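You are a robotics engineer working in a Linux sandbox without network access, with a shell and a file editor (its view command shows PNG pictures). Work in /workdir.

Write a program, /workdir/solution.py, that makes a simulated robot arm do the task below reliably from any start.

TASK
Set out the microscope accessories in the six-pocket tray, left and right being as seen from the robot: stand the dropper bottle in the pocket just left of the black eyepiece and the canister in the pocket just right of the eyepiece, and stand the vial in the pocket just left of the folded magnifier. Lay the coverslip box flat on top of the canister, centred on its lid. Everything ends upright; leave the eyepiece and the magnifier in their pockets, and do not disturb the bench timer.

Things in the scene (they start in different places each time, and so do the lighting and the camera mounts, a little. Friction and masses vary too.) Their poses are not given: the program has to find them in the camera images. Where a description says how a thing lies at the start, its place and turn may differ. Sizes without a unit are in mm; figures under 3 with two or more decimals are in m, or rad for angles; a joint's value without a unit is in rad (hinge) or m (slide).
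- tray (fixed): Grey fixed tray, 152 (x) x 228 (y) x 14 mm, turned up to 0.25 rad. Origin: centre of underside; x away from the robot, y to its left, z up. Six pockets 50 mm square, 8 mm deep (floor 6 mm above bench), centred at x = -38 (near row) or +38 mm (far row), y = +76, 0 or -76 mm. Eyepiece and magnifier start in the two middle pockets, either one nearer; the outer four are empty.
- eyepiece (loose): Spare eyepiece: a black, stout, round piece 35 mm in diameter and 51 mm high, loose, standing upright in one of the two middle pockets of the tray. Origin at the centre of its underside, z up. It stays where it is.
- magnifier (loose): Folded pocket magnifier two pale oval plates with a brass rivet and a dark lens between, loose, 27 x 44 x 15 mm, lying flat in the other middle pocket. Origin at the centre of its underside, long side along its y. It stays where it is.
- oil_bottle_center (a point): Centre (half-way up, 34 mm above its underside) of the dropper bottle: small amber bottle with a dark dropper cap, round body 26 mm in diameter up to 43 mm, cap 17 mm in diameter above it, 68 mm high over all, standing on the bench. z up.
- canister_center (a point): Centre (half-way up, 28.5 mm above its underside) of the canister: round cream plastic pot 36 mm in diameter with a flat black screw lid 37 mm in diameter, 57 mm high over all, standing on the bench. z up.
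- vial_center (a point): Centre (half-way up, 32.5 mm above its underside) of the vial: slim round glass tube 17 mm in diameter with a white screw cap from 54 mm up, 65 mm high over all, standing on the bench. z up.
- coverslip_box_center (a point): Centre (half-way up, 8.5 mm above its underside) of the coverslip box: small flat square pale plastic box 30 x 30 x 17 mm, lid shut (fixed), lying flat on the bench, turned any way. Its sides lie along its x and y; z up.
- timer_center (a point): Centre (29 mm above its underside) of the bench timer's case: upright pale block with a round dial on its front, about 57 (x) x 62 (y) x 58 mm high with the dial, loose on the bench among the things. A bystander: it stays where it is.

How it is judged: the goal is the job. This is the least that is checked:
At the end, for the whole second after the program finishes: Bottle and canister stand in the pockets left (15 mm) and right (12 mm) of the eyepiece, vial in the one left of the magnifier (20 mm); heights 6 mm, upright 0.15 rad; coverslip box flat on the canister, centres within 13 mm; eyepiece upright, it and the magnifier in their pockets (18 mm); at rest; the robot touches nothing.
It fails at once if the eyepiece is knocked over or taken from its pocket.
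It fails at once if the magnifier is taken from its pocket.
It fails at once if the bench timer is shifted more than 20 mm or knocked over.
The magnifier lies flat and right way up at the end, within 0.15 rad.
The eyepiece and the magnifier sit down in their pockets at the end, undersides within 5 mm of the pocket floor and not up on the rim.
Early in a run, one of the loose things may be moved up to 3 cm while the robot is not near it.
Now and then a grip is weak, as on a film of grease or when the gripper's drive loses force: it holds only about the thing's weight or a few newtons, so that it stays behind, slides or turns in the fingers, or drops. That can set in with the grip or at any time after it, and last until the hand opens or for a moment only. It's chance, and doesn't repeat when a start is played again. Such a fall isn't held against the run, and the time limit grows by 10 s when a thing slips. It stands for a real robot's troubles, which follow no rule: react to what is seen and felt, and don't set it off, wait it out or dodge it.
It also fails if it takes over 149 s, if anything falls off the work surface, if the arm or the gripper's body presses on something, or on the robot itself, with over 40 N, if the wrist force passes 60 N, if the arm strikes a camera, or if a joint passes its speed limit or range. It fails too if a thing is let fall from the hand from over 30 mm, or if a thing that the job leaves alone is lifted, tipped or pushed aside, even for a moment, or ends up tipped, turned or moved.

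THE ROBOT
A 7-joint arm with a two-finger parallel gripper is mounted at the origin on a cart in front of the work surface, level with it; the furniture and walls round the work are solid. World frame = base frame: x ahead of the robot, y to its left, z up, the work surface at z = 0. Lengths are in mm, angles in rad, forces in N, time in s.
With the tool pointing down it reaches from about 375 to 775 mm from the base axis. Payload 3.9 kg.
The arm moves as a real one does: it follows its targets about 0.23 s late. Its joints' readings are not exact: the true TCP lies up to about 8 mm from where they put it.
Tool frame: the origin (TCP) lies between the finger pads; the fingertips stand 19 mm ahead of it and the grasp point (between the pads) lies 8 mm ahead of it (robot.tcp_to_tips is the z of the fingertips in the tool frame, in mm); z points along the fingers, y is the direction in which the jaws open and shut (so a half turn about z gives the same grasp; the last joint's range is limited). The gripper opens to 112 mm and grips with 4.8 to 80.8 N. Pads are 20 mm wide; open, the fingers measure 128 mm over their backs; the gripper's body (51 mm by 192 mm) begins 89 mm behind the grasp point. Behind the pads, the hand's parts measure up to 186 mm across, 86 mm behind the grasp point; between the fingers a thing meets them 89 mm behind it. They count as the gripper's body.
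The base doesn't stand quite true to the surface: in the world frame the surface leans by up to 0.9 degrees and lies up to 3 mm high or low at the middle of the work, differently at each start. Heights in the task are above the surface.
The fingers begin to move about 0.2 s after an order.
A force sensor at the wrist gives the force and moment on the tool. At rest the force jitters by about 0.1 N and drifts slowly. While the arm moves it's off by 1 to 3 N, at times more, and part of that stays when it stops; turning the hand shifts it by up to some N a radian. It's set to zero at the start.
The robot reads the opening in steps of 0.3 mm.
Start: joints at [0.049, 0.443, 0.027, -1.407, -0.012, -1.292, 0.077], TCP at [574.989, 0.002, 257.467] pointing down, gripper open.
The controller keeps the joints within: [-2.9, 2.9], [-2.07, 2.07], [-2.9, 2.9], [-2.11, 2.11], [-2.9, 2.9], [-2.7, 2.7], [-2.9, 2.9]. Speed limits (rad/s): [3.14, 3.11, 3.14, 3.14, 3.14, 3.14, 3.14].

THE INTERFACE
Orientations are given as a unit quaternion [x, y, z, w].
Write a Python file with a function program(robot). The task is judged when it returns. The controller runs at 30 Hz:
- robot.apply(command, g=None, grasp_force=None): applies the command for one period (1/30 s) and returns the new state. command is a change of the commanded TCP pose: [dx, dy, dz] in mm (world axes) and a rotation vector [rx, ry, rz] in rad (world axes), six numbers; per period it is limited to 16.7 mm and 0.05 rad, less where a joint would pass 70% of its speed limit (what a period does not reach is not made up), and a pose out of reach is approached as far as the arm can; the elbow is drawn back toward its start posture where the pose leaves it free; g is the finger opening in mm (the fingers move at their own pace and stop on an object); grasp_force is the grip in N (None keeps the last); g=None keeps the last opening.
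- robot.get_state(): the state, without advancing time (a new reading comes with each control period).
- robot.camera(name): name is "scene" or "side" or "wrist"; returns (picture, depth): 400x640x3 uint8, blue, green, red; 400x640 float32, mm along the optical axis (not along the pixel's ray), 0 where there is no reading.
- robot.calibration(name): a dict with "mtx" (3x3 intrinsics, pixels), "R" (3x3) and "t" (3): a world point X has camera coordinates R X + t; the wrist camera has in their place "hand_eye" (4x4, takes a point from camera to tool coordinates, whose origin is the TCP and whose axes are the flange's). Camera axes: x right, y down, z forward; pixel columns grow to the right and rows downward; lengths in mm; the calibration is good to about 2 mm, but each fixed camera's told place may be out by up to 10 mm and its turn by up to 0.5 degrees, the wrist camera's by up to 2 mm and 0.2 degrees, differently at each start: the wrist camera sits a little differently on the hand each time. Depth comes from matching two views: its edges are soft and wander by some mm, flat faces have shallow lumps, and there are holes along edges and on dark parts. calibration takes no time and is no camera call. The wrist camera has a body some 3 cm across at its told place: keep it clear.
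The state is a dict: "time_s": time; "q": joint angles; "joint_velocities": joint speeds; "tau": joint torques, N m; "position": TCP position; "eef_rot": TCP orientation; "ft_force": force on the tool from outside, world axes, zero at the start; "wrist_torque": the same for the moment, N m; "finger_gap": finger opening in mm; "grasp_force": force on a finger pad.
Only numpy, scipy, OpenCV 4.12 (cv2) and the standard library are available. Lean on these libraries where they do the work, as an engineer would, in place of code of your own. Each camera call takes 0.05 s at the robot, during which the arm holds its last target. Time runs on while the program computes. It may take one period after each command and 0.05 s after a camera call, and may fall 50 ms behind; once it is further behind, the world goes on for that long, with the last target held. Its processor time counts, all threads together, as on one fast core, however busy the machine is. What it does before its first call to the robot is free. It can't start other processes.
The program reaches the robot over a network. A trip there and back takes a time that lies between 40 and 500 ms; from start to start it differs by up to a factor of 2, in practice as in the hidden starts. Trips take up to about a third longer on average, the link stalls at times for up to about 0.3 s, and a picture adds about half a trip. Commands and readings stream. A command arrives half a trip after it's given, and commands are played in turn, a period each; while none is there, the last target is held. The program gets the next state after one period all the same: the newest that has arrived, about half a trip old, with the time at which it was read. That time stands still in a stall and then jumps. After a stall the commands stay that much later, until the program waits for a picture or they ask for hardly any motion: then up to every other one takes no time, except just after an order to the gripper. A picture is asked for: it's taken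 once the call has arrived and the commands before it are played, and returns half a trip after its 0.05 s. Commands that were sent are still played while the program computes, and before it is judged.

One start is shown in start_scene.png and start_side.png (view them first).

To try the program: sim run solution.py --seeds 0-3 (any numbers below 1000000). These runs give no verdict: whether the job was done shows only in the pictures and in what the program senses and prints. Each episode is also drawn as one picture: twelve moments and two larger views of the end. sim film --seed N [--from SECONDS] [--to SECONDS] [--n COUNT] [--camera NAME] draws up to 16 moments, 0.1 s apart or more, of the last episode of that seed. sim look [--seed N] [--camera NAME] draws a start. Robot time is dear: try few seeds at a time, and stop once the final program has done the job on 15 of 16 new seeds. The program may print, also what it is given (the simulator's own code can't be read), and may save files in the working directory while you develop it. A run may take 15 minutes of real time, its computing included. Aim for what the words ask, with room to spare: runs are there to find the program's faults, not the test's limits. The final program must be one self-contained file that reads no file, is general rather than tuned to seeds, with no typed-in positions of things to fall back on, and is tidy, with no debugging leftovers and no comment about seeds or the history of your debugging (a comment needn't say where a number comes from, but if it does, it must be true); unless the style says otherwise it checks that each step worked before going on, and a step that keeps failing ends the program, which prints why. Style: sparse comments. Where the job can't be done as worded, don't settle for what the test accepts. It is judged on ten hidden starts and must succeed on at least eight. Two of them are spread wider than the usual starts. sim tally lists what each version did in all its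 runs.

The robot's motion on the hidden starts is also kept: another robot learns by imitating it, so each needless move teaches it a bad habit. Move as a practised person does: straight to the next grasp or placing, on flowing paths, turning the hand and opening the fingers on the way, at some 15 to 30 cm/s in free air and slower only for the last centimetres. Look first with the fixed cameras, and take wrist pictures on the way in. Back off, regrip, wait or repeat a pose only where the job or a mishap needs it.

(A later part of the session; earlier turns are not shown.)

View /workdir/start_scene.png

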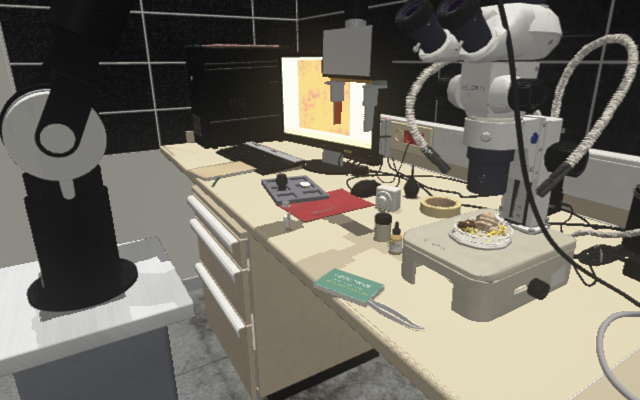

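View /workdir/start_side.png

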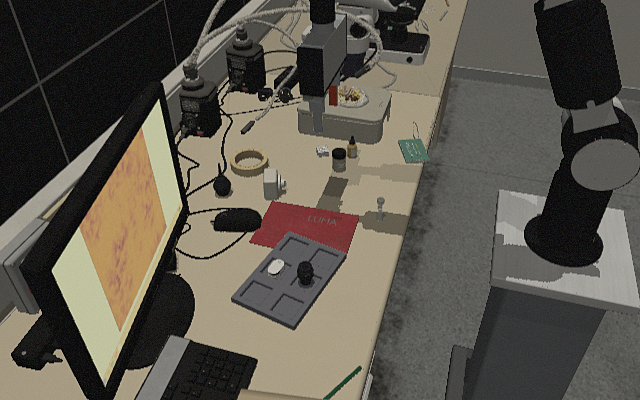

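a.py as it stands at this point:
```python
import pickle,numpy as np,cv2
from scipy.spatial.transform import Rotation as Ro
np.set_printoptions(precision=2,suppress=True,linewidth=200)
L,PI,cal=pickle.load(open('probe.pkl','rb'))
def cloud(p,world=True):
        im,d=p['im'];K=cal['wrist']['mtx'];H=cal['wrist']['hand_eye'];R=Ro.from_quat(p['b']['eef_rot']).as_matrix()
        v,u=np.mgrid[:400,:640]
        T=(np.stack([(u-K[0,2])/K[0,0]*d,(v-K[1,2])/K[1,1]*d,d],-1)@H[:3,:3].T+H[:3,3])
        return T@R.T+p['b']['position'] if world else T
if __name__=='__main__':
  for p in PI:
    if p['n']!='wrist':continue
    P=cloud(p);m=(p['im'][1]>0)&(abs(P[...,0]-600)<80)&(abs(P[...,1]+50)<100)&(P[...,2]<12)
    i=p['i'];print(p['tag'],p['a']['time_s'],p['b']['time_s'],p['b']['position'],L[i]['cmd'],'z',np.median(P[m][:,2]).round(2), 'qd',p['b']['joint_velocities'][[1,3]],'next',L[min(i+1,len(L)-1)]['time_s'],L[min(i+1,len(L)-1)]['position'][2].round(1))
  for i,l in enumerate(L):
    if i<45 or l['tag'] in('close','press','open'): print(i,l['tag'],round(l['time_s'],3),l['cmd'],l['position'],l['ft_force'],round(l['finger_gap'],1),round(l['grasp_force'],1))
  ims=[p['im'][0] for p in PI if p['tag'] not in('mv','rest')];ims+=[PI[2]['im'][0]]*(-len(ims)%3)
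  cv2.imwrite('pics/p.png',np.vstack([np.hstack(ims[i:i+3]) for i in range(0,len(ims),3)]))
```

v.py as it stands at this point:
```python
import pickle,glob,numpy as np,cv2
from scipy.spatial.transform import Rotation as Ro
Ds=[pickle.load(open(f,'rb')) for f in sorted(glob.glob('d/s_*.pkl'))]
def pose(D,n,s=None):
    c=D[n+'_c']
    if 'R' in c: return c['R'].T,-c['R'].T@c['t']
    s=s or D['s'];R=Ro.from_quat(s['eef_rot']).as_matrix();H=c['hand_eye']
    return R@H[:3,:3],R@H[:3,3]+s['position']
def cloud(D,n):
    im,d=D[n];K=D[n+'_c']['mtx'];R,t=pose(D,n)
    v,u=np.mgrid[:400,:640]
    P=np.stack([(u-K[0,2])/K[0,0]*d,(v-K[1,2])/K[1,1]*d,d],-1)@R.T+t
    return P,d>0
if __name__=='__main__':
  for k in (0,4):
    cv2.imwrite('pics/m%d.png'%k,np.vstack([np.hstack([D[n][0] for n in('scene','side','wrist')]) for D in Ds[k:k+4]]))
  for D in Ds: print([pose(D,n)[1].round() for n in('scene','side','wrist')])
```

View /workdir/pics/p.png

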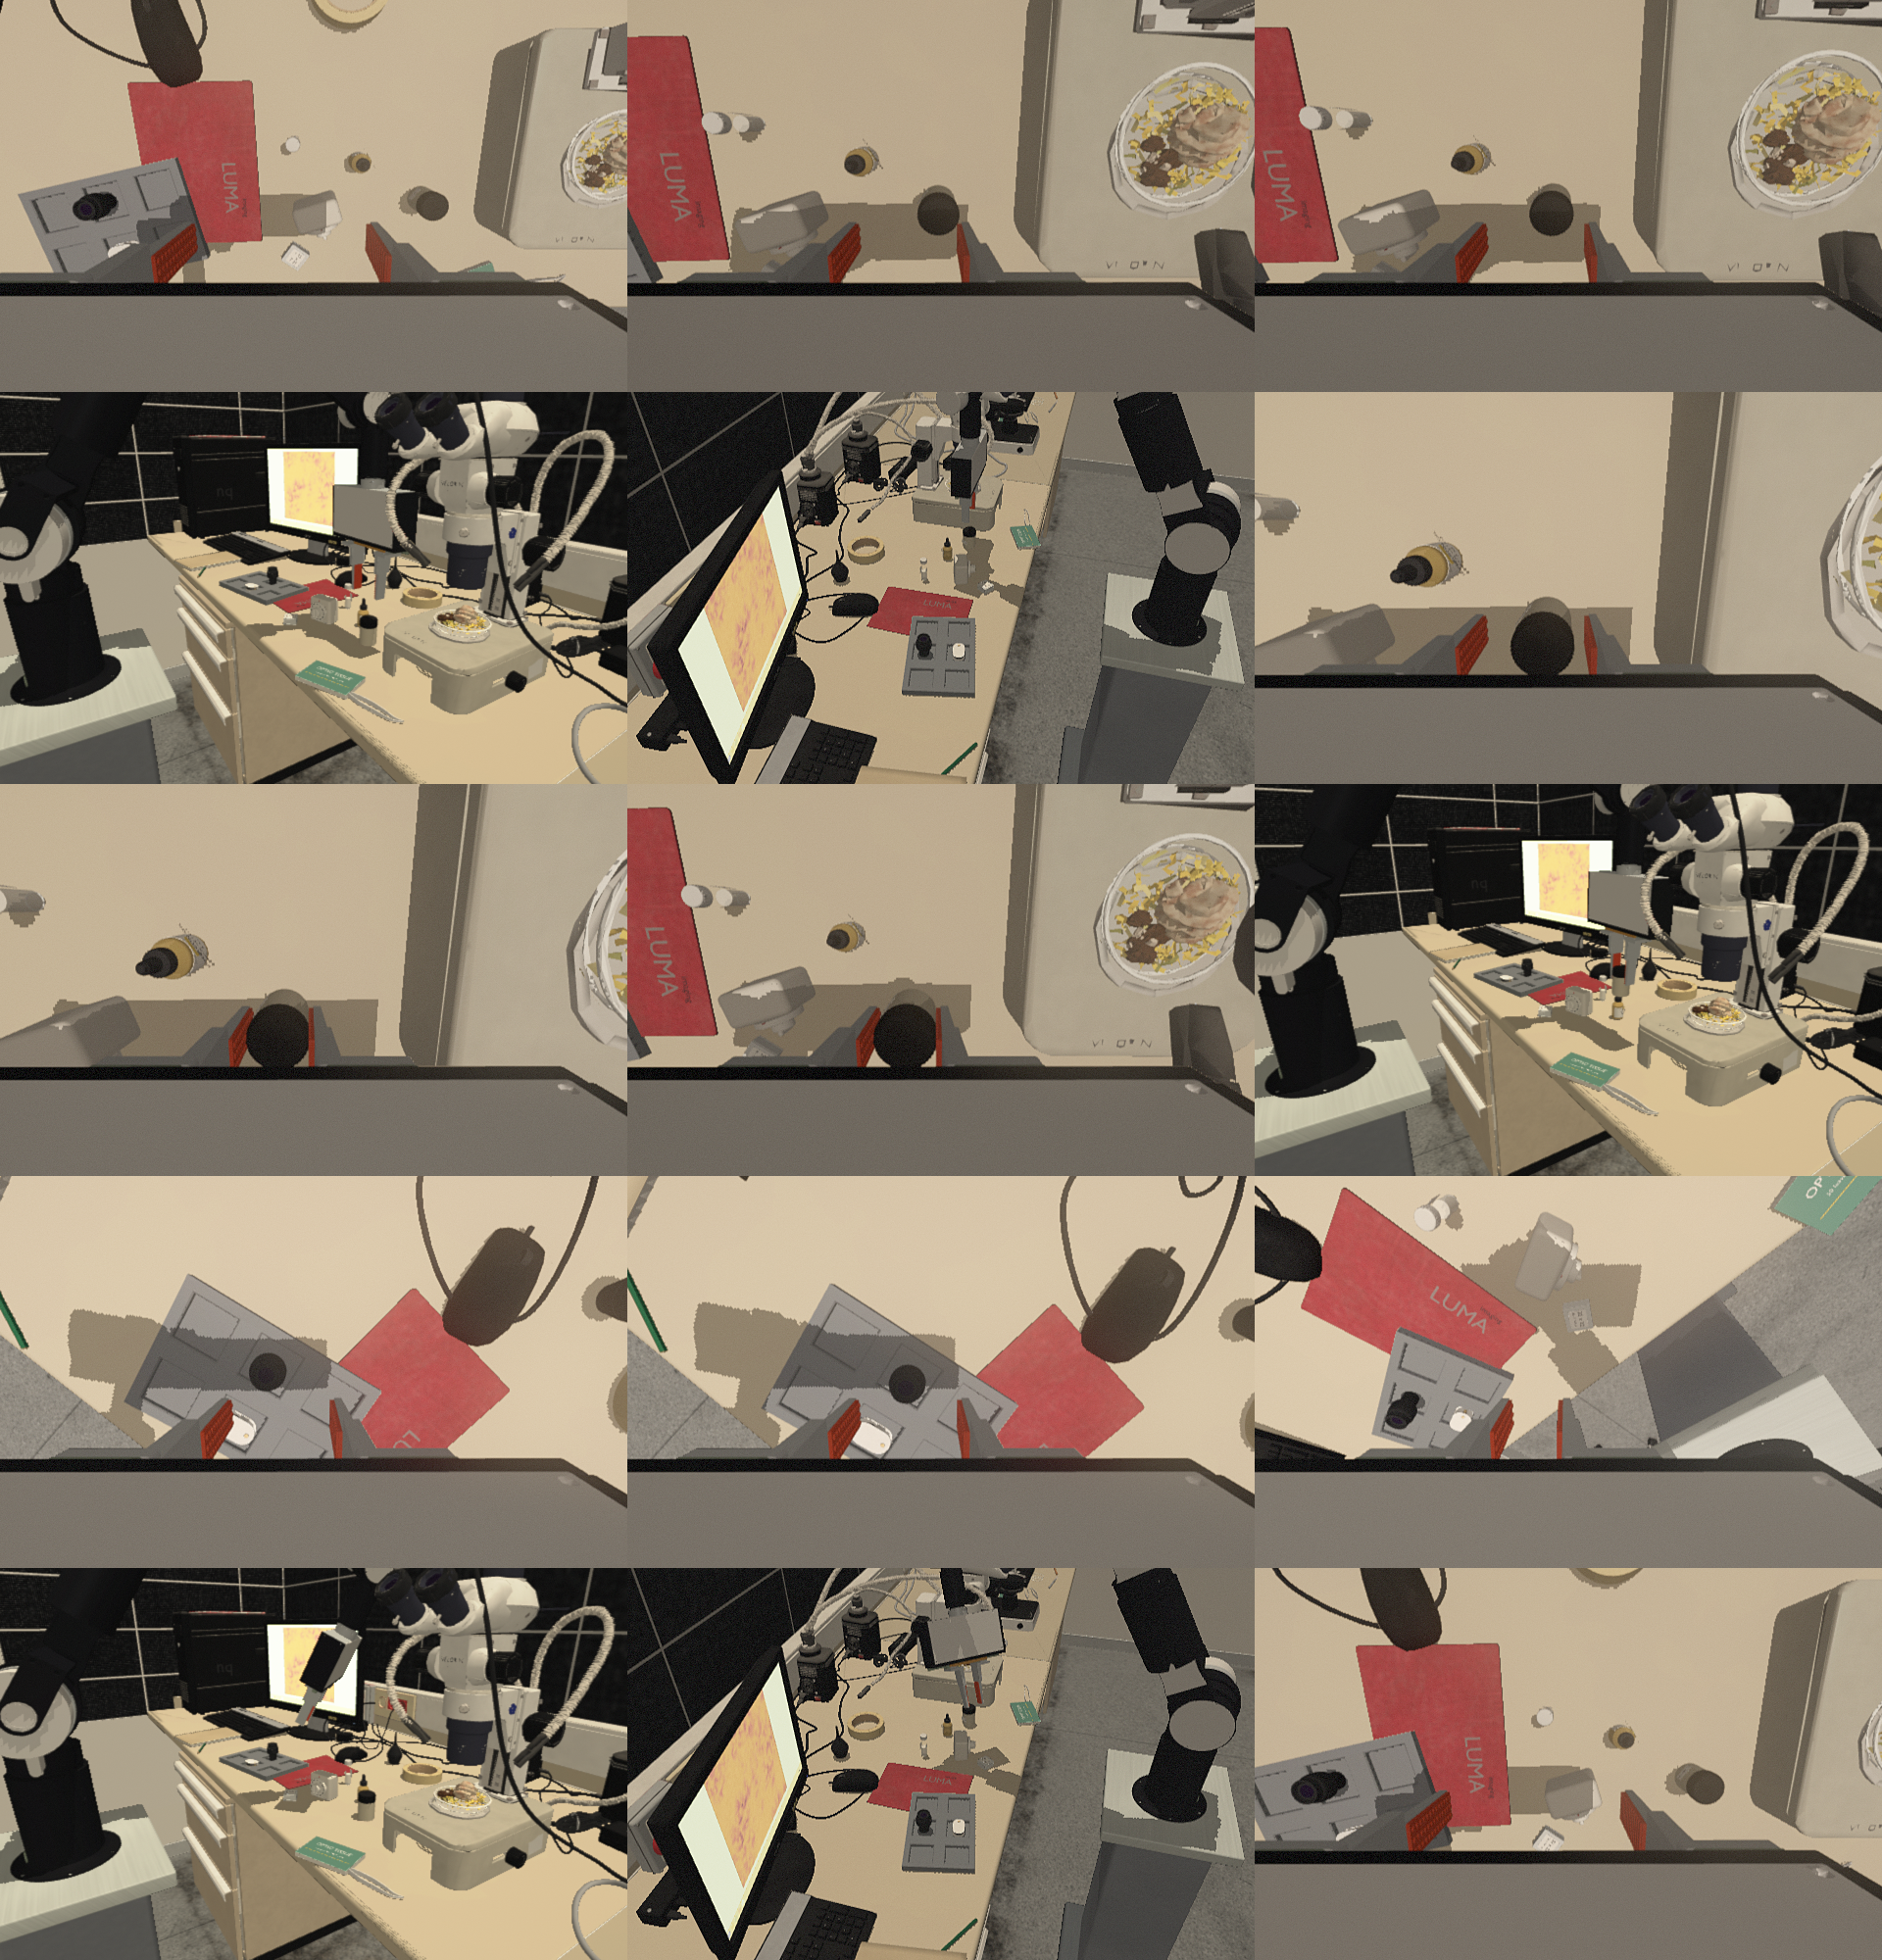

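```bash
cd /workdir; cat > b.py <<'E'
from a import *
import v
for i,l in enumerate(L):
    if (i>195 and i<303 and i%5==0) or (i>337 and i<426 and i%6==0) or (i>510 and i%6==0): print(i,l['tag'],round(l['time_s'],3),l['cmd'],l['position'],l['ft_force'],l['q'])
# hand geometry
p=[p for p in PI if p['tag']=='hover'][0];T=cloud(p,False);m=(p['im'][1]>0)&(T[...,2]<25)&(abs(T[...,0])<30)&(abs(T[...,1])<100);T=T[m]
for z in range(-90,25,6):
    q=T[(T[:,2]>=z)&(T[:,2]<z+6)]
    if len(q):print(z,len(q),[ (np.percentile(w[:,1],[2,98]).round(1),np.percentile(w[:,0],[2,98]).round(1)) for w in (q[q[:,1]>0],q[q[:,1]<0]) if len(w)])
# obstacles
def view(P,a,b,ra,rb,c,rc):
    im=np.zeros((rb[1]-rb[0],ra[1]-ra[0],3),np.uint8)
    P=P[(P[:,a]>ra[0])&(P[:,a]<ra[1]-1)&(P[:,b]>rb[0]+1)&(P[:,b]<rb[1])&(P[:,c]>rc[0])&(P[:,c]<rc[1])];P=P[np.argsort(P[:,c])]
    col=cv2.applyColorMap(((P[:,c]-rc[0])/(rc[1]-rc[0])*255).astype(np.uint8)[:,None],cv2.COLORMAP_TURBO)[:,0]
    im[(rb[1]-P[:,b]).astype(int),(P[:,a]-ra[0]).astype(int)]=col
    im=cv2.dilate(im,np.ones((2,2)))
    for x in range(ra[0],ra[1],100):cv2.putText(im,'|%d'%x,(x-ra[0],12),0,.4,(255,255,255))
    for x in range(rb[0],rb[1],100):cv2.putText(im,'_%d'%x,(0,rb[1]-x),0,.4,(255,255,255))
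    return im
rows=[]
for n in('scene','side'):
  D=v.Ds[3];P,m=v.cloud(D,n);d=D[n][1]
  g=cv2.morphologyEx(d,cv2.MORPH_GRADIENT,np.ones((3,3)));P=P[m&(g<40)]
  rows.append(np.hstack([view(P,1,2,(-500,100),(0,600),0,(350,850)),view(P,0,2,(300,900),(0,600),1,(-330,-100)),view(P,0,1,(300,900),(-500,100),2,(90,600))]))
cv2.imwrite('pics/o.png',np.vstack(rows))
E
python3 b.py
```

View /workdir/pics/o.png

```text
200 go 9.2 [574.35  -1.93 255.37] [574.98   0.01 257.44] [-0.03  0.16 -0.12] [ 0.05  0.44  0.02 -1.41 -0.01 -1.29  0.08]
205 go 9.367 [571.85 -17.79 243.7 ] [574.98  -0.22 257.45] [0.04 0.14 0.04] [ 0.05  0.44  0.02 -1.41 -0.01 -1.29  0.08]
210 go 9.525 [566.55 -51.39 218.98] [575.5   -3.85 256.39] [0.05 0.67 0.53] [ 0.04  0.44  0.02 -1.41 -0.01 -1.29  0.07]
215 go 9.7 [559.65 -95.11 186.82] [573.02 -22.59 244.27] [0.48 0.54 1.32] [ 0.02  0.44  0.02 -1.44 -0.01 -1.25  0.03]
220 go 9.867 [ 553.17 -136.17  156.62] [568.1  -57.23 220.15] [0.78 0.43 0.77] [-0.03  0.46  0.   -1.49 -0.   -1.19 -0.03]
225 go 10.033 [ 548.93 -163.09  136.82] [562.   -98.6  189.87] [ 0.42 -0.34 -0.22] [-0.1   0.49 -0.01 -1.53  0.   -1.12 -0.11]
230 go 10.2 [ 547.51 -172.08  130.2 ] [ 555.62 -136.54  162.11] [ 0.06 -0.2   0.67] [-0.16  0.52 -0.02 -1.55  0.01 -1.06 -0.18]
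235 wait 10.525 [ 547.47 -172.35  130.  ] [ 548.76 -169.44  134.51] [-0.1  -0.45 -0.28] [-0.22  0.56 -0.02 -1.57  0.01 -1.01 -0.24]
240 wait 10.7 [ 547.47 -172.35  130.  ] [ 548.37 -171.33  131.88] [0.07 0.04 0.16] [-0.22  0.56 -0.02 -1.57  0.01 -1.   -0.25]
245 wait 10.867 [ 547.47 -172.35  130.  ] [ 548.01 -172.07  131.18] [-0.08  0.17 -0.03] [-0.22  0.56 -0.02 -1.58  0.01 -1.   -0.25]
250 wait 11.025 [ 547.47 -172.35  130.  ] [ 547.63 -172.74  130.91] [0.15 0.15 0.08] [-0.22  0.56 -0.02 -1.58  0.01 -1.   -0.25]
255 pic 11.608 [ 547.47 -172.35  130.  ] [ 547.64 -172.31  130.43] [-0.07 -0.01  0.04] [-0.23  0.56 -0.02 -1.58  0.01 -1.   -0.25]
260 go 11.917 [ 547.46 -172.49  128.47] [ 547.71 -172.37  130.43] [-0.06  0.05 -0.01] [-0.23  0.56 -0.02 -1.58  0.01 -1.   -0.25]
265 go 12.083 [ 547.39 -173.5   117.04] [ 547.7  -172.39  130.36] [ 0.05 -0.06 -0.2 ] [-0.23  0.56 -0.02 -1.58  0.01 -1.   -0.25]
270 go 12.258 [ 547.26 -175.44   95.21] [ 548.25 -172.87  127.36] [0.05 0.56 0.68] [-0.23  0.57 -0.01 -1.58  0.01 -0.99 -0.25]
275 go 12.417 [ 547.12 -177.55   71.3 ] [ 548.14 -173.93  114.91] [-0.19 -0.23  1.17] [-0.23  0.58 -0.01 -1.59  0.01 -0.97 -0.25]
280 go 12.592 [ 547.02 -178.99   55.11] [ 547.74 -175.82   92.55] [0.44 1.94 0.6 ] [-0.23  0.61 -0.01 -1.61  0.01 -0.92 -0.25]
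285 go 12.758 [ 546.99 -179.39   50.54] [ 547.59 -175.96   70.82] [-0.49  8.4   2.61] [-0.24  0.64 -0.01 -1.62  0.01 -0.88 -0.25]
290 wait 12.917 [ 546.99 -179.4    50.51] [ 547.43 -175.88   56.99] [ 0.25 11.68  2.91] [-0.24  0.66 -0.01 -1.63  0.01 -0.85 -0.25]
295 wait 13.083 [ 546.99 -179.4    50.51] [ 547.51 -175.83   51.49] [-0.31 12.73  3.06] [-0.24  0.67 -0.01 -1.64  0.01 -0.84 -0.26]
300 wait 13.258 [ 546.99 -179.4    50.51] [ 547.69 -175.81   50.28] [-0.25 12.64  3.09] [-0.24  0.67 -0.01 -1.64  0.01 -0.84 -0.26]
342 go 14.992 [ 546.99 -179.4    52.43] [ 547.83 -175.64   49.83] [-3.78 14.25  8.13] [-0.24  0.67 -0.   -1.64  0.01 -0.84 -0.26]
348 go 15.192 [ 546.99 -179.4    71.5 ] [ 547.83 -175.64   49.82] [-4.26 14.31  8.56] [-0.24  0.67 -0.   -1.64  0.01 -0.84 -0.26]
354 go 15.392 [ 546.99 -179.4   106.74] [ 544.18 -175.16   52.19] [ 0.38  7.37 -3.11] [-0.24  0.66 -0.   -1.64  0.01 -0.85 -0.26]
360 go 15.533 [ 546.99 -179.4   138.32] [ 542.69 -174.99   67.52] [-0.41  9.8  -3.26] [-0.24  0.64 -0.   -1.63  0.01 -0.89 -0.26]
366 go 15.783 [ 546.99 -179.4   150.24] [ 544.38 -175.17  107.67] [ 0.09  8.76 -2.98] [-0.24  0.59 -0.   -1.59  0.01 -0.97 -0.25]
372 wait 15.992 [ 546.99 -179.4   150.51] [ 544.71 -175.24  130.95] [-0.08  8.2  -2.16] [-0.25  0.56 -0.   -1.57  0.01 -1.02 -0.25]
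378 wait 16.192 [ 546.99 -179.4   150.51] [ 544.72 -175.27  139.42] [ 0.04  8.17 -2.43] [-0.25  0.55 -0.   -1.56  0.01 -1.04 -0.25]
384 pic 16.558 [ 546.99 -179.4   150.51] [ 544.55 -175.25  141.07] [ 0.16  8.11 -2.75] [-0.25  0.55  0.   -1.56  0.   -1.04 -0.25]
390 go 16.908 [ 546.99 -179.4   147.1 ] [ 544.54 -175.25  141.12] [ 0.11  8.07 -2.7 ] [-0.25  0.55  0.   -1.56  0.   -1.04 -0.25]
396 go 17.1 [ 546.99 -179.4   125.39] [ 544.55 -175.25  141.11] [-0.03  8.29 -2.39] [-0.25  0.55  0.   -1.56  0.   -1.04 -0.25]
402 go 17.308 [ 546.99 -179.4    90.65] [ 547.94 -175.6   136.56] [ 0.73 13.37  2.26] [-0.25  0.56  0.   -1.57  0.   -1.02 -0.25]
408 go 17.508 [ 546.99 -179.4    62.83] [ 548.33 -175.62  110.38] [ 0.17 15.6   2.95] [-0.25  0.59  0.   -1.59  0.   -0.96 -0.25]
414 go 17.708 [ 546.99 -179.4    54.54] [ 547.91 -175.53   78.98] [ 0.49 17.39  2.7 ] [-0.25  0.63  0.   -1.62  0.   -0.9  -0.25]
420 wait 17.9 [ 546.99 -179.4    54.51] [ 547.37 -175.44   60.13] [ 0.12 16.29  2.89] [-0.25  0.65  0.   -1.63  0.   -0.86 -0.25]
516 go 21.108 [ 546.99 -179.4    65.73] [ 547.3  -175.45   49.  ] [-2.11 15.49  0.65] [-0.25  0.67  0.   -1.64  0.   -0.84 -0.25]
522 go 21.308 [ 546.99 -179.4   108.28] [ 545.49 -175.16   49.56] [ 0.88  8.13 -2.92] [-0.25  0.67  0.   -1.64  0.   -0.84 -0.25]
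528 go 21.508 [ 546.99 -179.4   144.06] [ 543.49 -174.84   74.29] [-0.48  6.68 -2.92] [-0.25  0.63  0.   -1.62  0.   -0.9  -0.25]
534 go 21.708 [ 546.99 -179.36  150.51] [ 544.95 -175.14  113.71] [-0.2   7.56 -0.33] [-0.25  0.58  0.   -1.59  0.   -0.98 -0.25]
540 go 21.9 [ 547.07 -168.33  150.5 ] [ 545.16 -175.31  135.38] [-0.34  8.99 -1.5 ] [-0.25  0.56  0.   -1.57  0.   -1.03 -0.25]
546 go 22.1 [ 547.37 -122.46  150.44] [ 544.75 -175.36  140.96] [-0.48  3.44 -0.95] [-0.25  0.55  0.   -1.56  0.   -1.04 -0.25]
552 go 22.308 [547.93 -39.96 150.35] [ 545.88 -152.77  147.45] [ 0.82 -1.5  -0.18] [-0.21  0.53  0.01 -1.58 -0.01 -1.04 -0.25]
558 go 22.5 [548.61  62.84 150.23] [547.71 -93.56 149.19] [-0.82 -1.62  0.46] [-0.13  0.5   0.04 -1.62 -0.02 -1.03 -0.23]
564 go 22.708 [549.27 161.39 150.12] [550.16  -1.51 149.56] [-0.56 -1.5   0.38] [ 0.    0.48  0.09 -1.65 -0.05 -1.02 -0.21]
570 go 22.908 [549.75 232.8  150.04] [550.92  95.72 151.39] [1.07 0.67 0.42] [ 0.14  0.48  0.15 -1.64 -0.08 -1.02 -0.19]
576 go 23.108 [549.97 265.68 150.  ] [551.22 182.15 152.74] [-0.53  1.71 -1.67] [ 0.25  0.51  0.2  -1.59 -0.11 -1.05 -0.18]
582 pic 23.467 [550. 270. 150.] [550.   257.49 151.52] [0.5  0.71 0.14] [ 0.35  0.56  0.22 -1.51 -0.13 -1.09 -0.18]
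588 wait 23.658 [550. 270. 150.] [549.61 265.44 150.81] [0.11 0.31 0.03] [ 0.37  0.57  0.22 -1.49 -0.13 -1.09 -0.18]
594 wait 23.858 [550. 270. 150.] [550.96 264.54 150.94] [0.36 0.23 0.16] [ 0.37  0.57  0.21 -1.49 -0.13 -1.09 -0.19]
600 wait 24.067 [550. 270. 150.] [550.6  265.01 150.74] [ 0.36  0.52 -0.12] [ 0.38  0.57  0.2  -1.49 -0.12 -1.09 -0.19]
606 go 24.425 [549.92 269.57 150.08] [550.34 265.33 150.64] [ 0.38  0.38 -0.09] [ 0.4   0.58  0.18 -1.48 -0.11 -1.09 -0.2 ]
612 go 24.625 [548.23 260.42 151.77] [550.3  265.44 150.66] [ 0.11  0.69 -0.23] [ 0.4   0.58  0.18 -1.48 -0.11 -1.09 -0.2 ]
618 go 24.833 [543.25 233.56 156.75] [548.98 261.89 151.4 ] [ 0.45  0.87 -0.34] [ 0.4   0.58  0.16 -1.48 -0.09 -1.1  -0.19]
624 go 25.033 [535.08 189.43 164.92] [544.42 248.06 154.46] [ 0.6   1.07 -0.4 ] [ 0.39  0.58  0.14 -1.46 -0.05 -1.14 -0.14]
630 go 25.233 [525. 135. 175.] [538.72 213.74 160.46] [0.58 0.42 0.56] [ 0.34  0.58  0.1  -1.44  0.02 -1.21 -0.03]
636 go 25.433 [514.92  80.57 185.08] [530.54 165.27 168.5 ] [-0.16  0.16  0.62] [ 0.26  0.58  0.05 -1.43  0.11 -1.29  0.09]
642 go 25.633 [506.75  36.44 193.25] [521.18 111.11 178.55] [ 0.24 -0.81 -0.23] [ 0.17  0.58 -0.   -1.42  0.19 -1.36  0.21]
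648 go 25.833 [501.77   9.58 198.23] [512.42  61.23 188.62] [ 0.65 -0.53  0.79] [ 0.07  0.59 -0.05 -1.41  0.27 -1.44  0.35]
654 go 26.033 [500.08   0.43 199.92] [505.58  24.05 195.38] [ 0.05 -1.    0.15] [-0.01  0.59 -0.08 -1.39  0.32 -1.49  0.47]
660 wait 26.233 [500.   0. 200.] [501.79   4.11 199.13] [ 0.19 -0.57 -0.33] [-0.07  0.6  -0.09 -1.39  0.35 -1.51  0.54]
666 wait 26.433 [500.   0. 200.] [500.96  -4.3  199.71] [-0.45 -0.66 -0.42] [-0.09  0.6  -0.08 -1.39  0.35 -1.52  0.57]
672 wait 26.633 [500.   0. 200.] [501.82  -3.1  199.1 ] [-0.19 -0.2  -0.39] [-0.11  0.6  -0.06 -1.39  0.35 -1.52  0.58]
-90 433 [(array([11.5, 98.3]), array([20.5, 23.9])), (array([-77.3,  -1.7]), array([20.7, 23.7]))]
-84 1047 [(array([ 4.5, 83.6]), array([18.2, 20.9])), (array([-74.8, -14.7]), array([17.9, 20.6]))]
-78 997 [(array([32.5, 66.1]), array([15.4, 19.9])), (array([-69.5, -25.9]), array([15.5, 19.7]))]
-72 290 [(array([10.5, 88.1]), array([11.4, 17.7])), (array([-76. , -33.6]), array([12.1, 17.5]))]
-66 485 [(array([22.5, 77.1]), array([ 9.3, 16. ])), (array([-69.1, -34.9]), array([ 8.7, 15.7]))]
-60 468 [(array([32.7, 67.3]), array([ 6.6, 15.9])), (array([-54.4, -33.6]), array([ 6.1, 15.9]))]
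-54 458 [(array([30.8, 71.7]), array([ 2.5, 15.8])), (array([-53.7, -32.4]), array([ 2.4, 15.8]))]
-48 412 [(array([32.7, 66.6]), array([ 0.1, 15.9])), (array([-50.2, -35.9]), array([ 0.3, 15.7]))]
-42 491 [(array([30.8, 62.2]), array([-4.3, 15.7])), (array([-44.7, -34.2]), array([-4.2, 15.7]))]
-36 461 [(array([29.7, 42.5]), array([-5.2, 14.4])), (array([-43.7, -33.3]), array([-6.4, 13.2]))]
-30 269 [(array([29.5, 34.5]), array([-6. , 10.8])), (array([-45.3, -33.4]), array([-7.9, 10.4]))]
-24 257 [(array([29.4, 38.2]), array([-6.8, 10.7])), (array([-42.1, -33.6]), array([-8.7,  9.4]))]
-18 252 [(array([29.6, 42.5]), array([-11.1,   9.5])), (array([-43.6, -33.7]), array([-8.2,  9.2]))]
-12 242 [(array([29.7, 40.8]), array([-13.6,   9.3])), (array([-48.9, -33.5]), array([-9.3,  9.3]))]
-6 216 [(array([29.8, 42.7]), array([-13.9,   9.4])), (array([-48.3, -33.4]), array([-9.1,  9.4]))]
0 185 [(array([29.7, 75.3]), array([-14.7,   9.3])), (array([-45.2, -33.4]), array([-9.7,  9.2]))]
6 160 [(array([30.2, 97. ]), array([-23. ,   9.4])), (array([-50.1, -33.4]), array([-19.9,   9. ]))]
12 68 [(array([30.3, 98.6]), array([-24.9,   9.4])), (array([-69.3, -33.9]), array([-15.8,   8.9]))]
18 53 [(array([30.3, 67.1]), array([-23. ,   7.4])), (array([-64.4, -35.1]), array([-16.8,   7.2]))]
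24 6 [(array([30.9, 43.4]), array([-3.4,  6.4])), (array([-42.3, -37. ]), array([-21.5,  -7. ]))]
```

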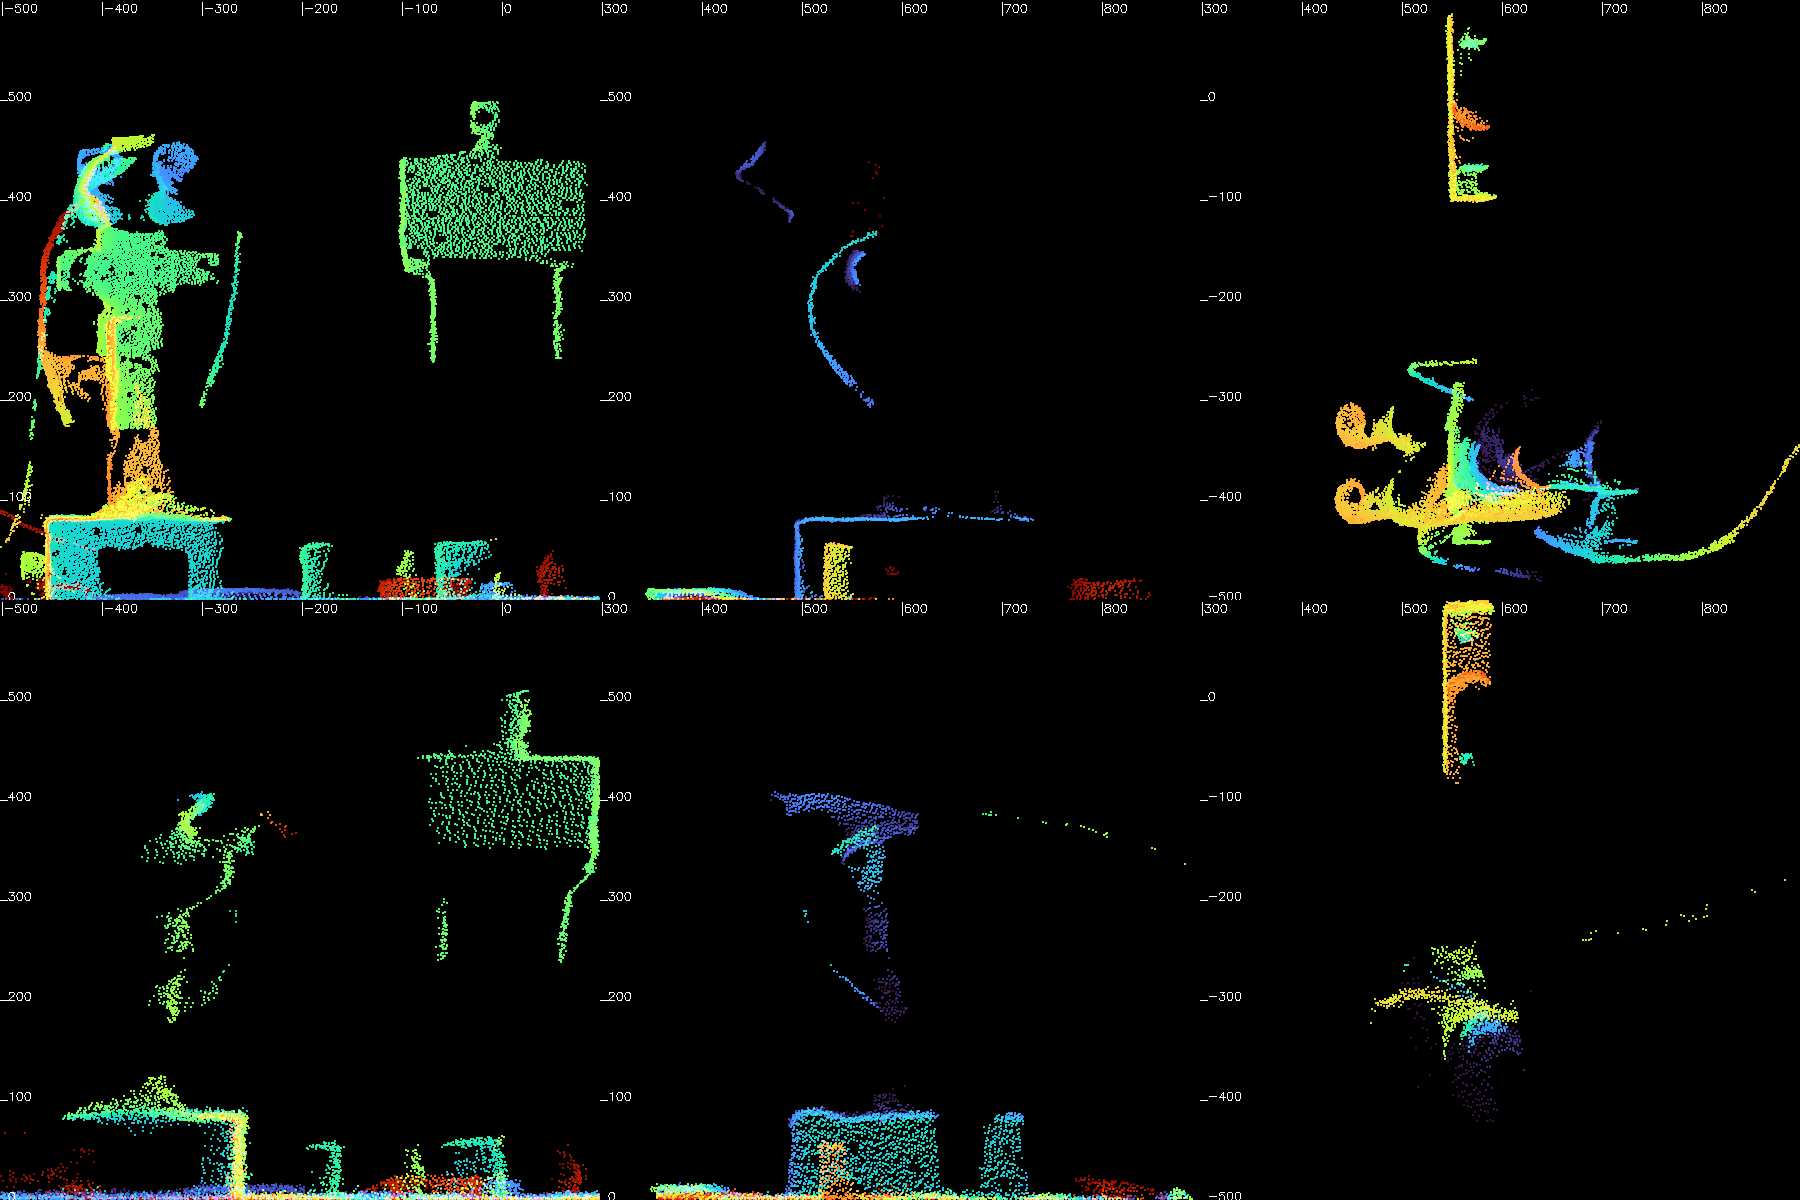

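```bash
cd /workdir; sim film --seed 1 --from 11 --to 17 --n 4; python3 - <<'E'
from a import *
np.set_printoptions(precision=3)
for i in (0,250,255,256,300,330,345,360,378,384,390,420,509,540,546,600,604,len(L)-6,len(L)-3,len(L)-2,len(L)-1):
    l=L[i];print(i,l['tag'],l['time_s'],l['cmd'],l['position'],(Ro.from_quat(l['eef_rot'])*Ro.from_euler('x',np.pi)).as_rotvec(),l['wrist_torque'],l['tau'].round(1))
E
```

```text
picture: /workdir/pics/part_0_1.png
0 pic 0.1417 [574.663   0.06  256.833] [574.664   0.059 256.834] [0.    0.001 0.   ] [-0.011 -0.001  0.003] [ -0.1 -32.5  -1.5  13.   -0.7  -0.    0. ]
250 wait 11.025 [ 547.465 -172.354  130.   ] [ 547.629 -172.741  130.914] [-0.    -0.    -0.001] [-0.023 -0.005  0.005] [ -9.6 -19.7  -3.4   5.6   0.4   1.3  -0.4]
255 pic 11.6083 [ 547.465 -172.354  130.   ] [ 547.636 -172.305  130.43 ] [ 0.001  0.    -0.001] [-0.001  0.002 -0.011] [ -9.6 -22.1   3.8   5.6  -2.5   1.4   0.5]
256 pic 11.7917 [ 547.465 -172.354  130.   ] [ 547.685 -172.367  130.435] [ 0.  0. -0.] [-0.02   0.015 -0.011] [ -9.6 -22.9   3.8   5.6  -2.5   1.4   0.5]
300 wait 13.2583 [ 546.992 -179.396   50.508] [ 547.689 -175.813   50.282] [0.003 0.002 0.003] [ 0.005  0.017 -0.197] [-16.7 -20.9  -1.1   4.8  -3.    1.8  -0.6]
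330 close 14.4167 [ 546.992 -179.396   50.508] [ 547.814 -175.625   49.85 ] [0.004 0.001 0.003] [ 0.055  0.148 -0.225] [-16.4 -21.7  -0.7   4.4  -3.9   1.7  -0.2]
345 go 15.0917 [ 546.992 -179.396   59.18 ] [ 547.826 -175.637   49.823] [0.004 0.001 0.004] [ 0.212  0.334 -0.466] [-16.6 -23.   -0.5   4.1  -4.    1.7   0. ]
360 go 15.5333 [ 546.992 -179.396  138.321] [ 542.692 -174.987   67.518] [0.008 0.015 0.004] [ 0.569 -0.038 -0.096] [-14.8 -62.7  -0.1  19.5  -4.   -1.3   0.3]
378 wait 16.1917 [ 546.992 -179.396  150.508] [ 544.723 -175.269  139.42 ] [0.008 0.012 0.004] [ 1.085 -0.047 -0.087] [-14.3 -51.8   0.2  18.9  -4.6  -1.    0.4]
384 pic 16.5583 [ 546.992 -179.396  150.508] [ 544.55  -175.252  141.065] [0.008 0.012 0.004] [ 1.101 -0.042 -0.078] [-14.2 -53.2   0.2  19.1  -4.5  -1.    0.5]
390 go 16.9083 [ 546.992 -179.396  147.101] [ 544.538 -175.249  141.115] [0.008 0.013 0.004] [ 1.097 -0.052 -0.076] [-14.3 -53.3   0.2  19.1  -4.6  -1.    0.4]
420 wait 17.9 [ 546.992 -179.396   54.508] [ 547.375 -175.443   60.128] [0.006 0.003 0.003] [ 0.149  0.049 -0.198] [-12.3 -24.4  -3.4   5.7  -3.9   1.9  -0.1]
509 open 20.875 [ 546.992 -179.396   50.508] [ 547.303 -175.453   49.005] [0.005 0.002 0.003] [ 0.294  0.048 -0.401] [-11.4 -23.2  -4.4   6.5  -3.6   1.4  -0.3]
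540 go 21.9 [ 547.066 -168.329  150.495] [ 545.162 -175.307  135.375] [0.007 0.01  0.004] [ 1.208 -0.041 -0.085] [-14.9 -48.6   0.8  18.2  -4.6  -0.9   0.3]
546 go 22.1 [ 547.373 -122.459  150.444] [ 544.752 -175.362  140.964] [0.005 0.01  0.006] [ 0.425  0.046 -0.085] [ 12.7 -55.    2.9  10.8  -3.6  -1.    0.4]
600 wait 24.0667 [550. 270. 150.] [550.596 265.007 150.737] [-0.001 -0.     0.801] [ 0.002 -0.004  0.008] [  9.7 -21.   -6.8  17.9   1.2  -1.4  -0.5]
604 go 24.3667 [549.997 269.983 150.003] [550.35  265.321 150.644] [-0.   0.   0.8] [0.01  0.009 0.027] [  8.9 -21.3  -6.3  17.8   1.2  -1.3  -0.5]
670 wait 26.5583 [500.   0. 200.] [501.894  -3.021 199.464] [ 0.232  0.421 -0.809] [-0.415 -0.291  0.008] [ -9.8 -50.3   4.    6.   -2.   -2.1   0.5]
673 pic 26.8 [500.   0. 200.] [500.051  -3.849 199.768] [ 0.23   0.425 -0.81 ] [-0.4   -0.29   0.013] [ -9.7 -53.1   4.2   5.6  -1.7  -0.2   0.5]
674 pic 27.0833 [500.   0. 200.] [500.005  -4.425 200.804] [ 0.23   0.421 -0.81 ] [-0.401 -0.293 -0.004] [ -9.4 -52.4   4.    5.6  -1.7   0.4   0.5]
675 pic 27.2583 [500.   0. 200.] [500.15   -4.502 200.721] [ 0.229  0.42  -0.81 ] [-0.388 -0.31  -0.001] [ -9.6 -52.7   4.1   5.6  -1.7   0.4   0.5]
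```

View /workdir/pics/part_0_1.png

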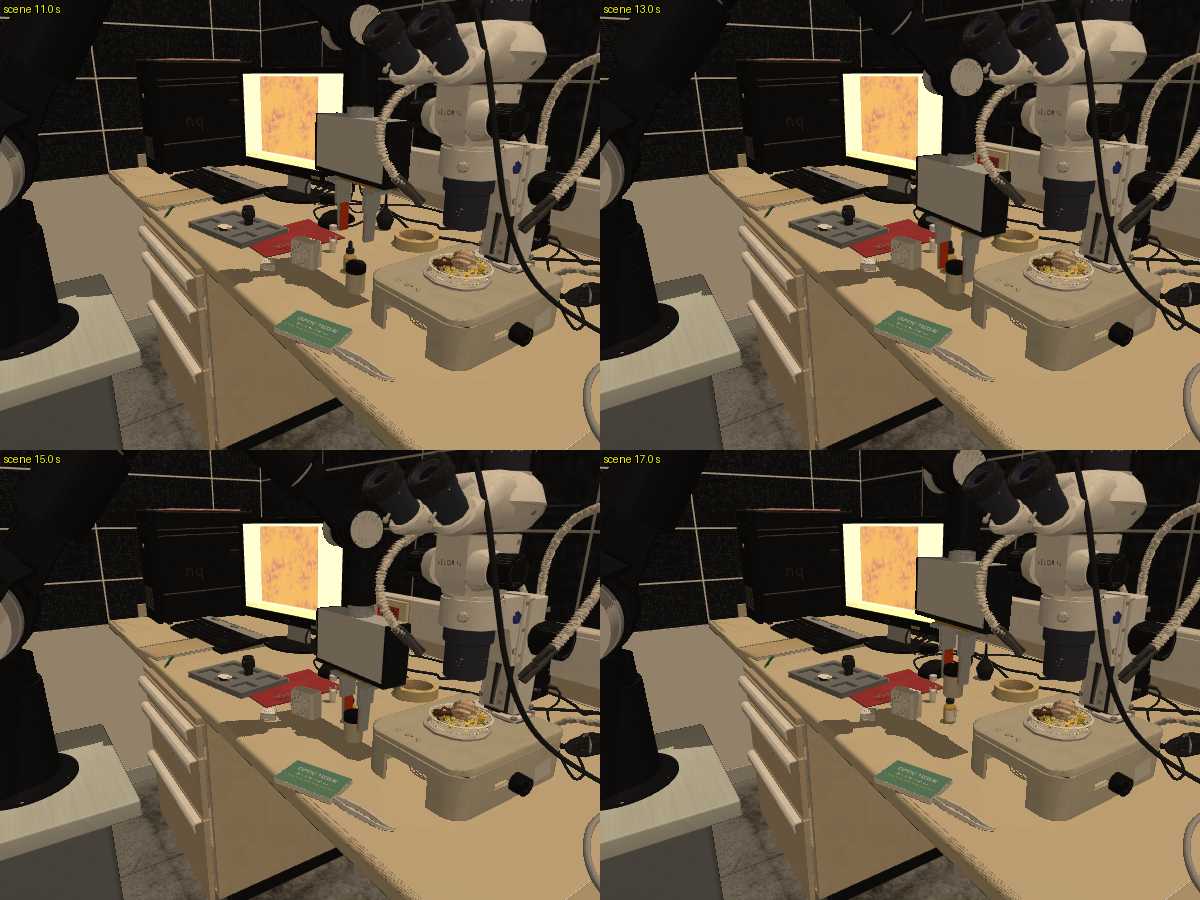

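```bash
cd /workdir; cat > k.py <<'E'
from a import *
from scipy.optimize import least_squares
from scipy.interpolate import CubicHermiteSpline
import itertools
def fk(q,d,sg):
    R=Ro.identity();p=np.zeros(3)
    for i in range(7):
        R=R*Ro.from_euler('zy'[i%2],q[i]*sg[i]);p=p+R.apply([d[7+i],0,d[i]])
    return p,R
S=L[::12]
def res(d,sg): return np.concatenate([fk(l['q'],d,sg)[0]-l['position'] for l in S])
sg=[1,1,1,-1,1,-1,1]
for free in ([0,1,3,5],[0,1,3,5,7,8,9,10,11,12]):
    def full(x): d=np.zeros(14);d[free]=x;return d
    r=least_squares(lambda x:res(full(x),sg),np.r_[300,400,400,300,np.zeros(len(free)-4)]);print(r.x,np.abs(r.fun).max())
    if len(free)==4 or r.cost<c0/10: d=full(r.x);c0=r.cost
print([ (fk(l['q'],d,sg)[1].inv()*Ro.from_quat(l['eef_rot'])).as_rotvec() for l in S[::10]])
for p in PI:
    if p['tag'] not in('mv','rest','arr'):continue
    a,b=p['a'],p['b'];sp=CubicHermiteSpline([a['time_s'],b['time_s']],[a['q'],b['q']],[a['joint_velocities'],b['joint_velocities']])
    P=cloud(p);m=(p['im'][1]>0)&(abs(P[...,0]-600)<80)&(abs(P[...,1]+50)<100)&(P[...,2]<40);z=np.median(P[m][:,2])
    print(p['tag'],round(b['time_s']-a['time_s'],3),np.array([z+fk(sp(b['time_s']-t),d,sg)[0][2]-fk(b['q'],d,sg)[0][2] for t in(0,.05,.07,.08,.09,.1,.11)]))
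E
python3 k.py
cat > prof.py <<'E'
from a import *
ims=[]
for tag,c in (('hover',(601,-88)),('low',(601,-88)),('hover',(623,3)),('held',(545,-175))):
    p=[p for p in PI if p['tag']==tag][0];P=cloud(p);m=(p['im'][1]>0)&(np.hypot(P[...,0]-c[0],P[...,1]-c[1])<30)
    Q=P[m];col=p['im'][0][m];z0=5.8 if tag!='held' else 97
    Q[:,2]-=z0;t=Q[(Q[:,2]>np.percentile(Q[:,2],99.5)-3)];cc=t[:,:2].mean(0);print(cc,t[:,2].max())
    im=np.full((640,400,3),(255,200,150),np.uint8)
    for q,k in zip(Q,col): cv2.circle(im,(int(np.hypot(*(q[:2]-cc))*8),int(600-q[2]*8)),2,k.tolist(),-1)
    for z in range(0,80,10): cv2.putText(im,'_%d'%z,(350,600-z*8),0,.5,0);cv2.putText(im,'|%d'%z,(z*8,630),0,.5,0)
    ims.append(im)
cv2.imwrite('pics/prof.png',np.hstack(ims))
E
python3 prof.py
```

View /workdir/pics/prof.png

```text
[185.66 492.77 369.77 274.2 ] 38.73931500273433
[ 298.25  517.36  423.57  383.03  -11.49  400.43 -465.13  289.38 -253.1   -29.04] 42.00641051602125
[array([ 0.  , -0.  ,  3.14]), array([-0.  ,  0.  ,  3.14]), array([-0.  , -0.  ,  3.14]), array([-0.  , -0.  ,  3.14]), array([0.  , 0.  , 3.14]), array([-0.  ,  0.  , -3.14])]
mv 0.208 [-7.95 -1.83  0.63  1.83  3.01  4.17  5.29]
mv 0.192 [-6.56 -0.64  1.7   2.85  3.99  5.1   6.19]
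mv 0.258 [-5.67 -0.28  1.93  3.03  4.12  5.21  6.29]
rest 0.2 [4.41 4.42 4.43 4.44 4.45 4.46 4.47]
mv 0.208 [21.55 14.25 11.09  9.48  7.86  6.23  4.6 ]
mv 0.208 [18.83 12.03  9.21  7.8   6.38  4.95  3.53]
rest 0.208 [4.68 4.65 4.64 4.64 4.63 4.62 4.61]
mv 0.2 [-6.98 -0.73  1.52  2.58  3.6   4.57  5.49]
mv 0.2 [-8.7  -2.85 -0.46  0.74  1.92  3.1   4.26]
mv 0.192 [-6.67 -0.67  1.7   2.86  4.    5.13  6.22]
rest 0.208 [4.41 4.43 4.44 4.45 4.45 4.46 4.46]
mv 0.192 [19.18 11.54  8.31  6.68  5.05  3.42  1.8 ]
mv 0.2 [18.56 11.9   9.16  7.77  6.39  5.    3.62]
rest 0.208 [4.64 4.61 4.6  4.59 4.59 4.58 4.58]
arr 0.192 [-0.4   2.54  3.99  4.77  5.59  6.44  7.33]
[ 589.58 -107.53] 68.26860866487687
[ 589.04 -107.65] 69.28671094817328
[624.19  -1.66] 67.10865566020003
[ 570.68 -174.67] 173.84298646966596
```

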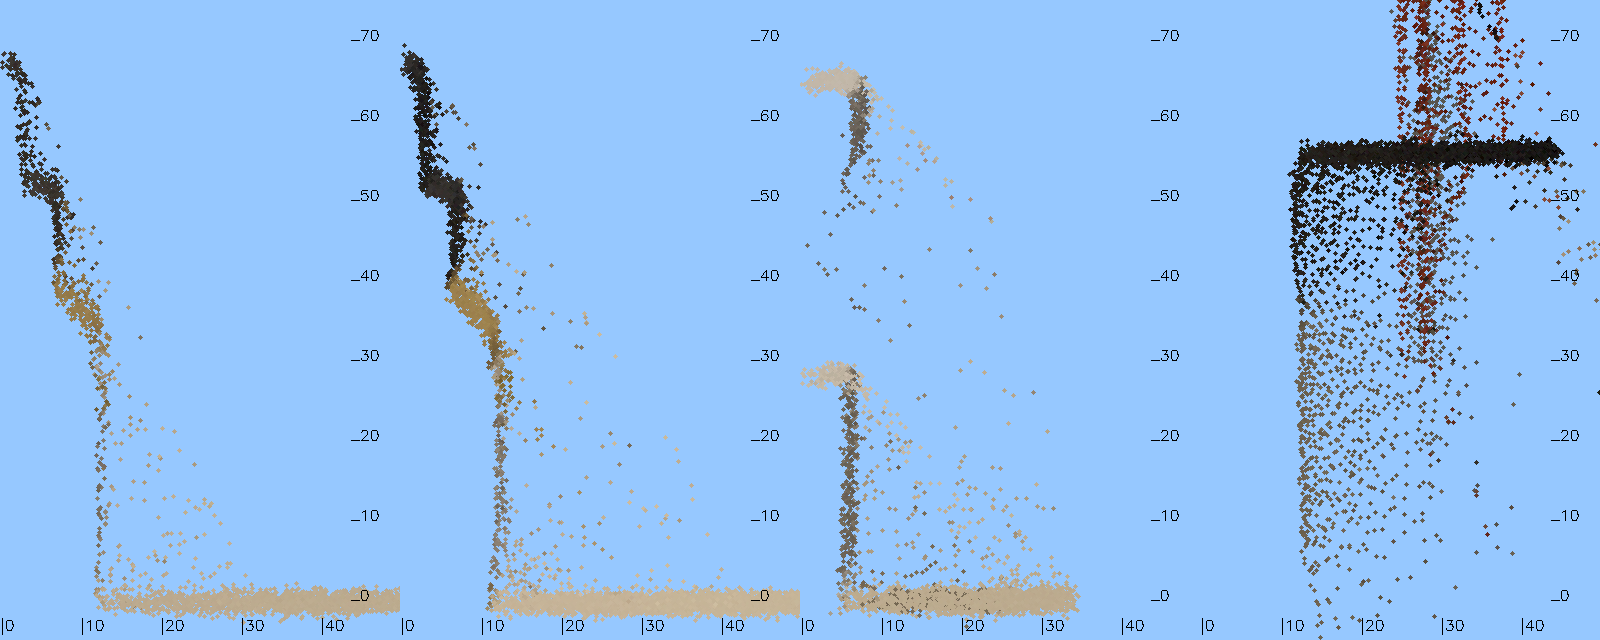

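```bash
cd /workdir; cat > k2.py <<'E'
from a import *
import itertools
np.set_printoptions(precision=1)
for sg in itertools.product([1,-1],repeat=5):
    sg=(1,)+sg+(1,)
    A=[];b=[];e=[]
    for l in L[::3]:
        R=Ro.identity();row=[np.eye(3)[:,2:]]
        for i in range(7):
            R=R*Ro.from_euler('zy'[i%2],l['q'][i]*sg[i]);M=R.as_matrix()
            row.append(M[:,[0,2]] if i%2 else M[:,:2])
        row.append(M[:,2:]*0)
        A.append(np.hstack(row));b.append(l['position']);e.append((R.inv()*Ro.from_quat(l['eef_rot'])).as_matrix())
    A=np.vstack(A);b=np.concatenate(b);x=np.linalg.lstsq(A,b,rcond=1e-7)[0]
    if np.std(e,0).max()<.05: print(sg,np.std(e,0).max(),x,np.abs(A@x-b).max())
E
python3 k2.py
```

```text
(1, 1, 1, -1, 1, -1, 1) 1.9176200335533535e-16 [276.6   0.   76.4  -0.  465.6   0.  -68.7   0.  386.9  -0.  -46.3   0.  332.4   0.    0.    0. ] 5.400124791776761e-13
```

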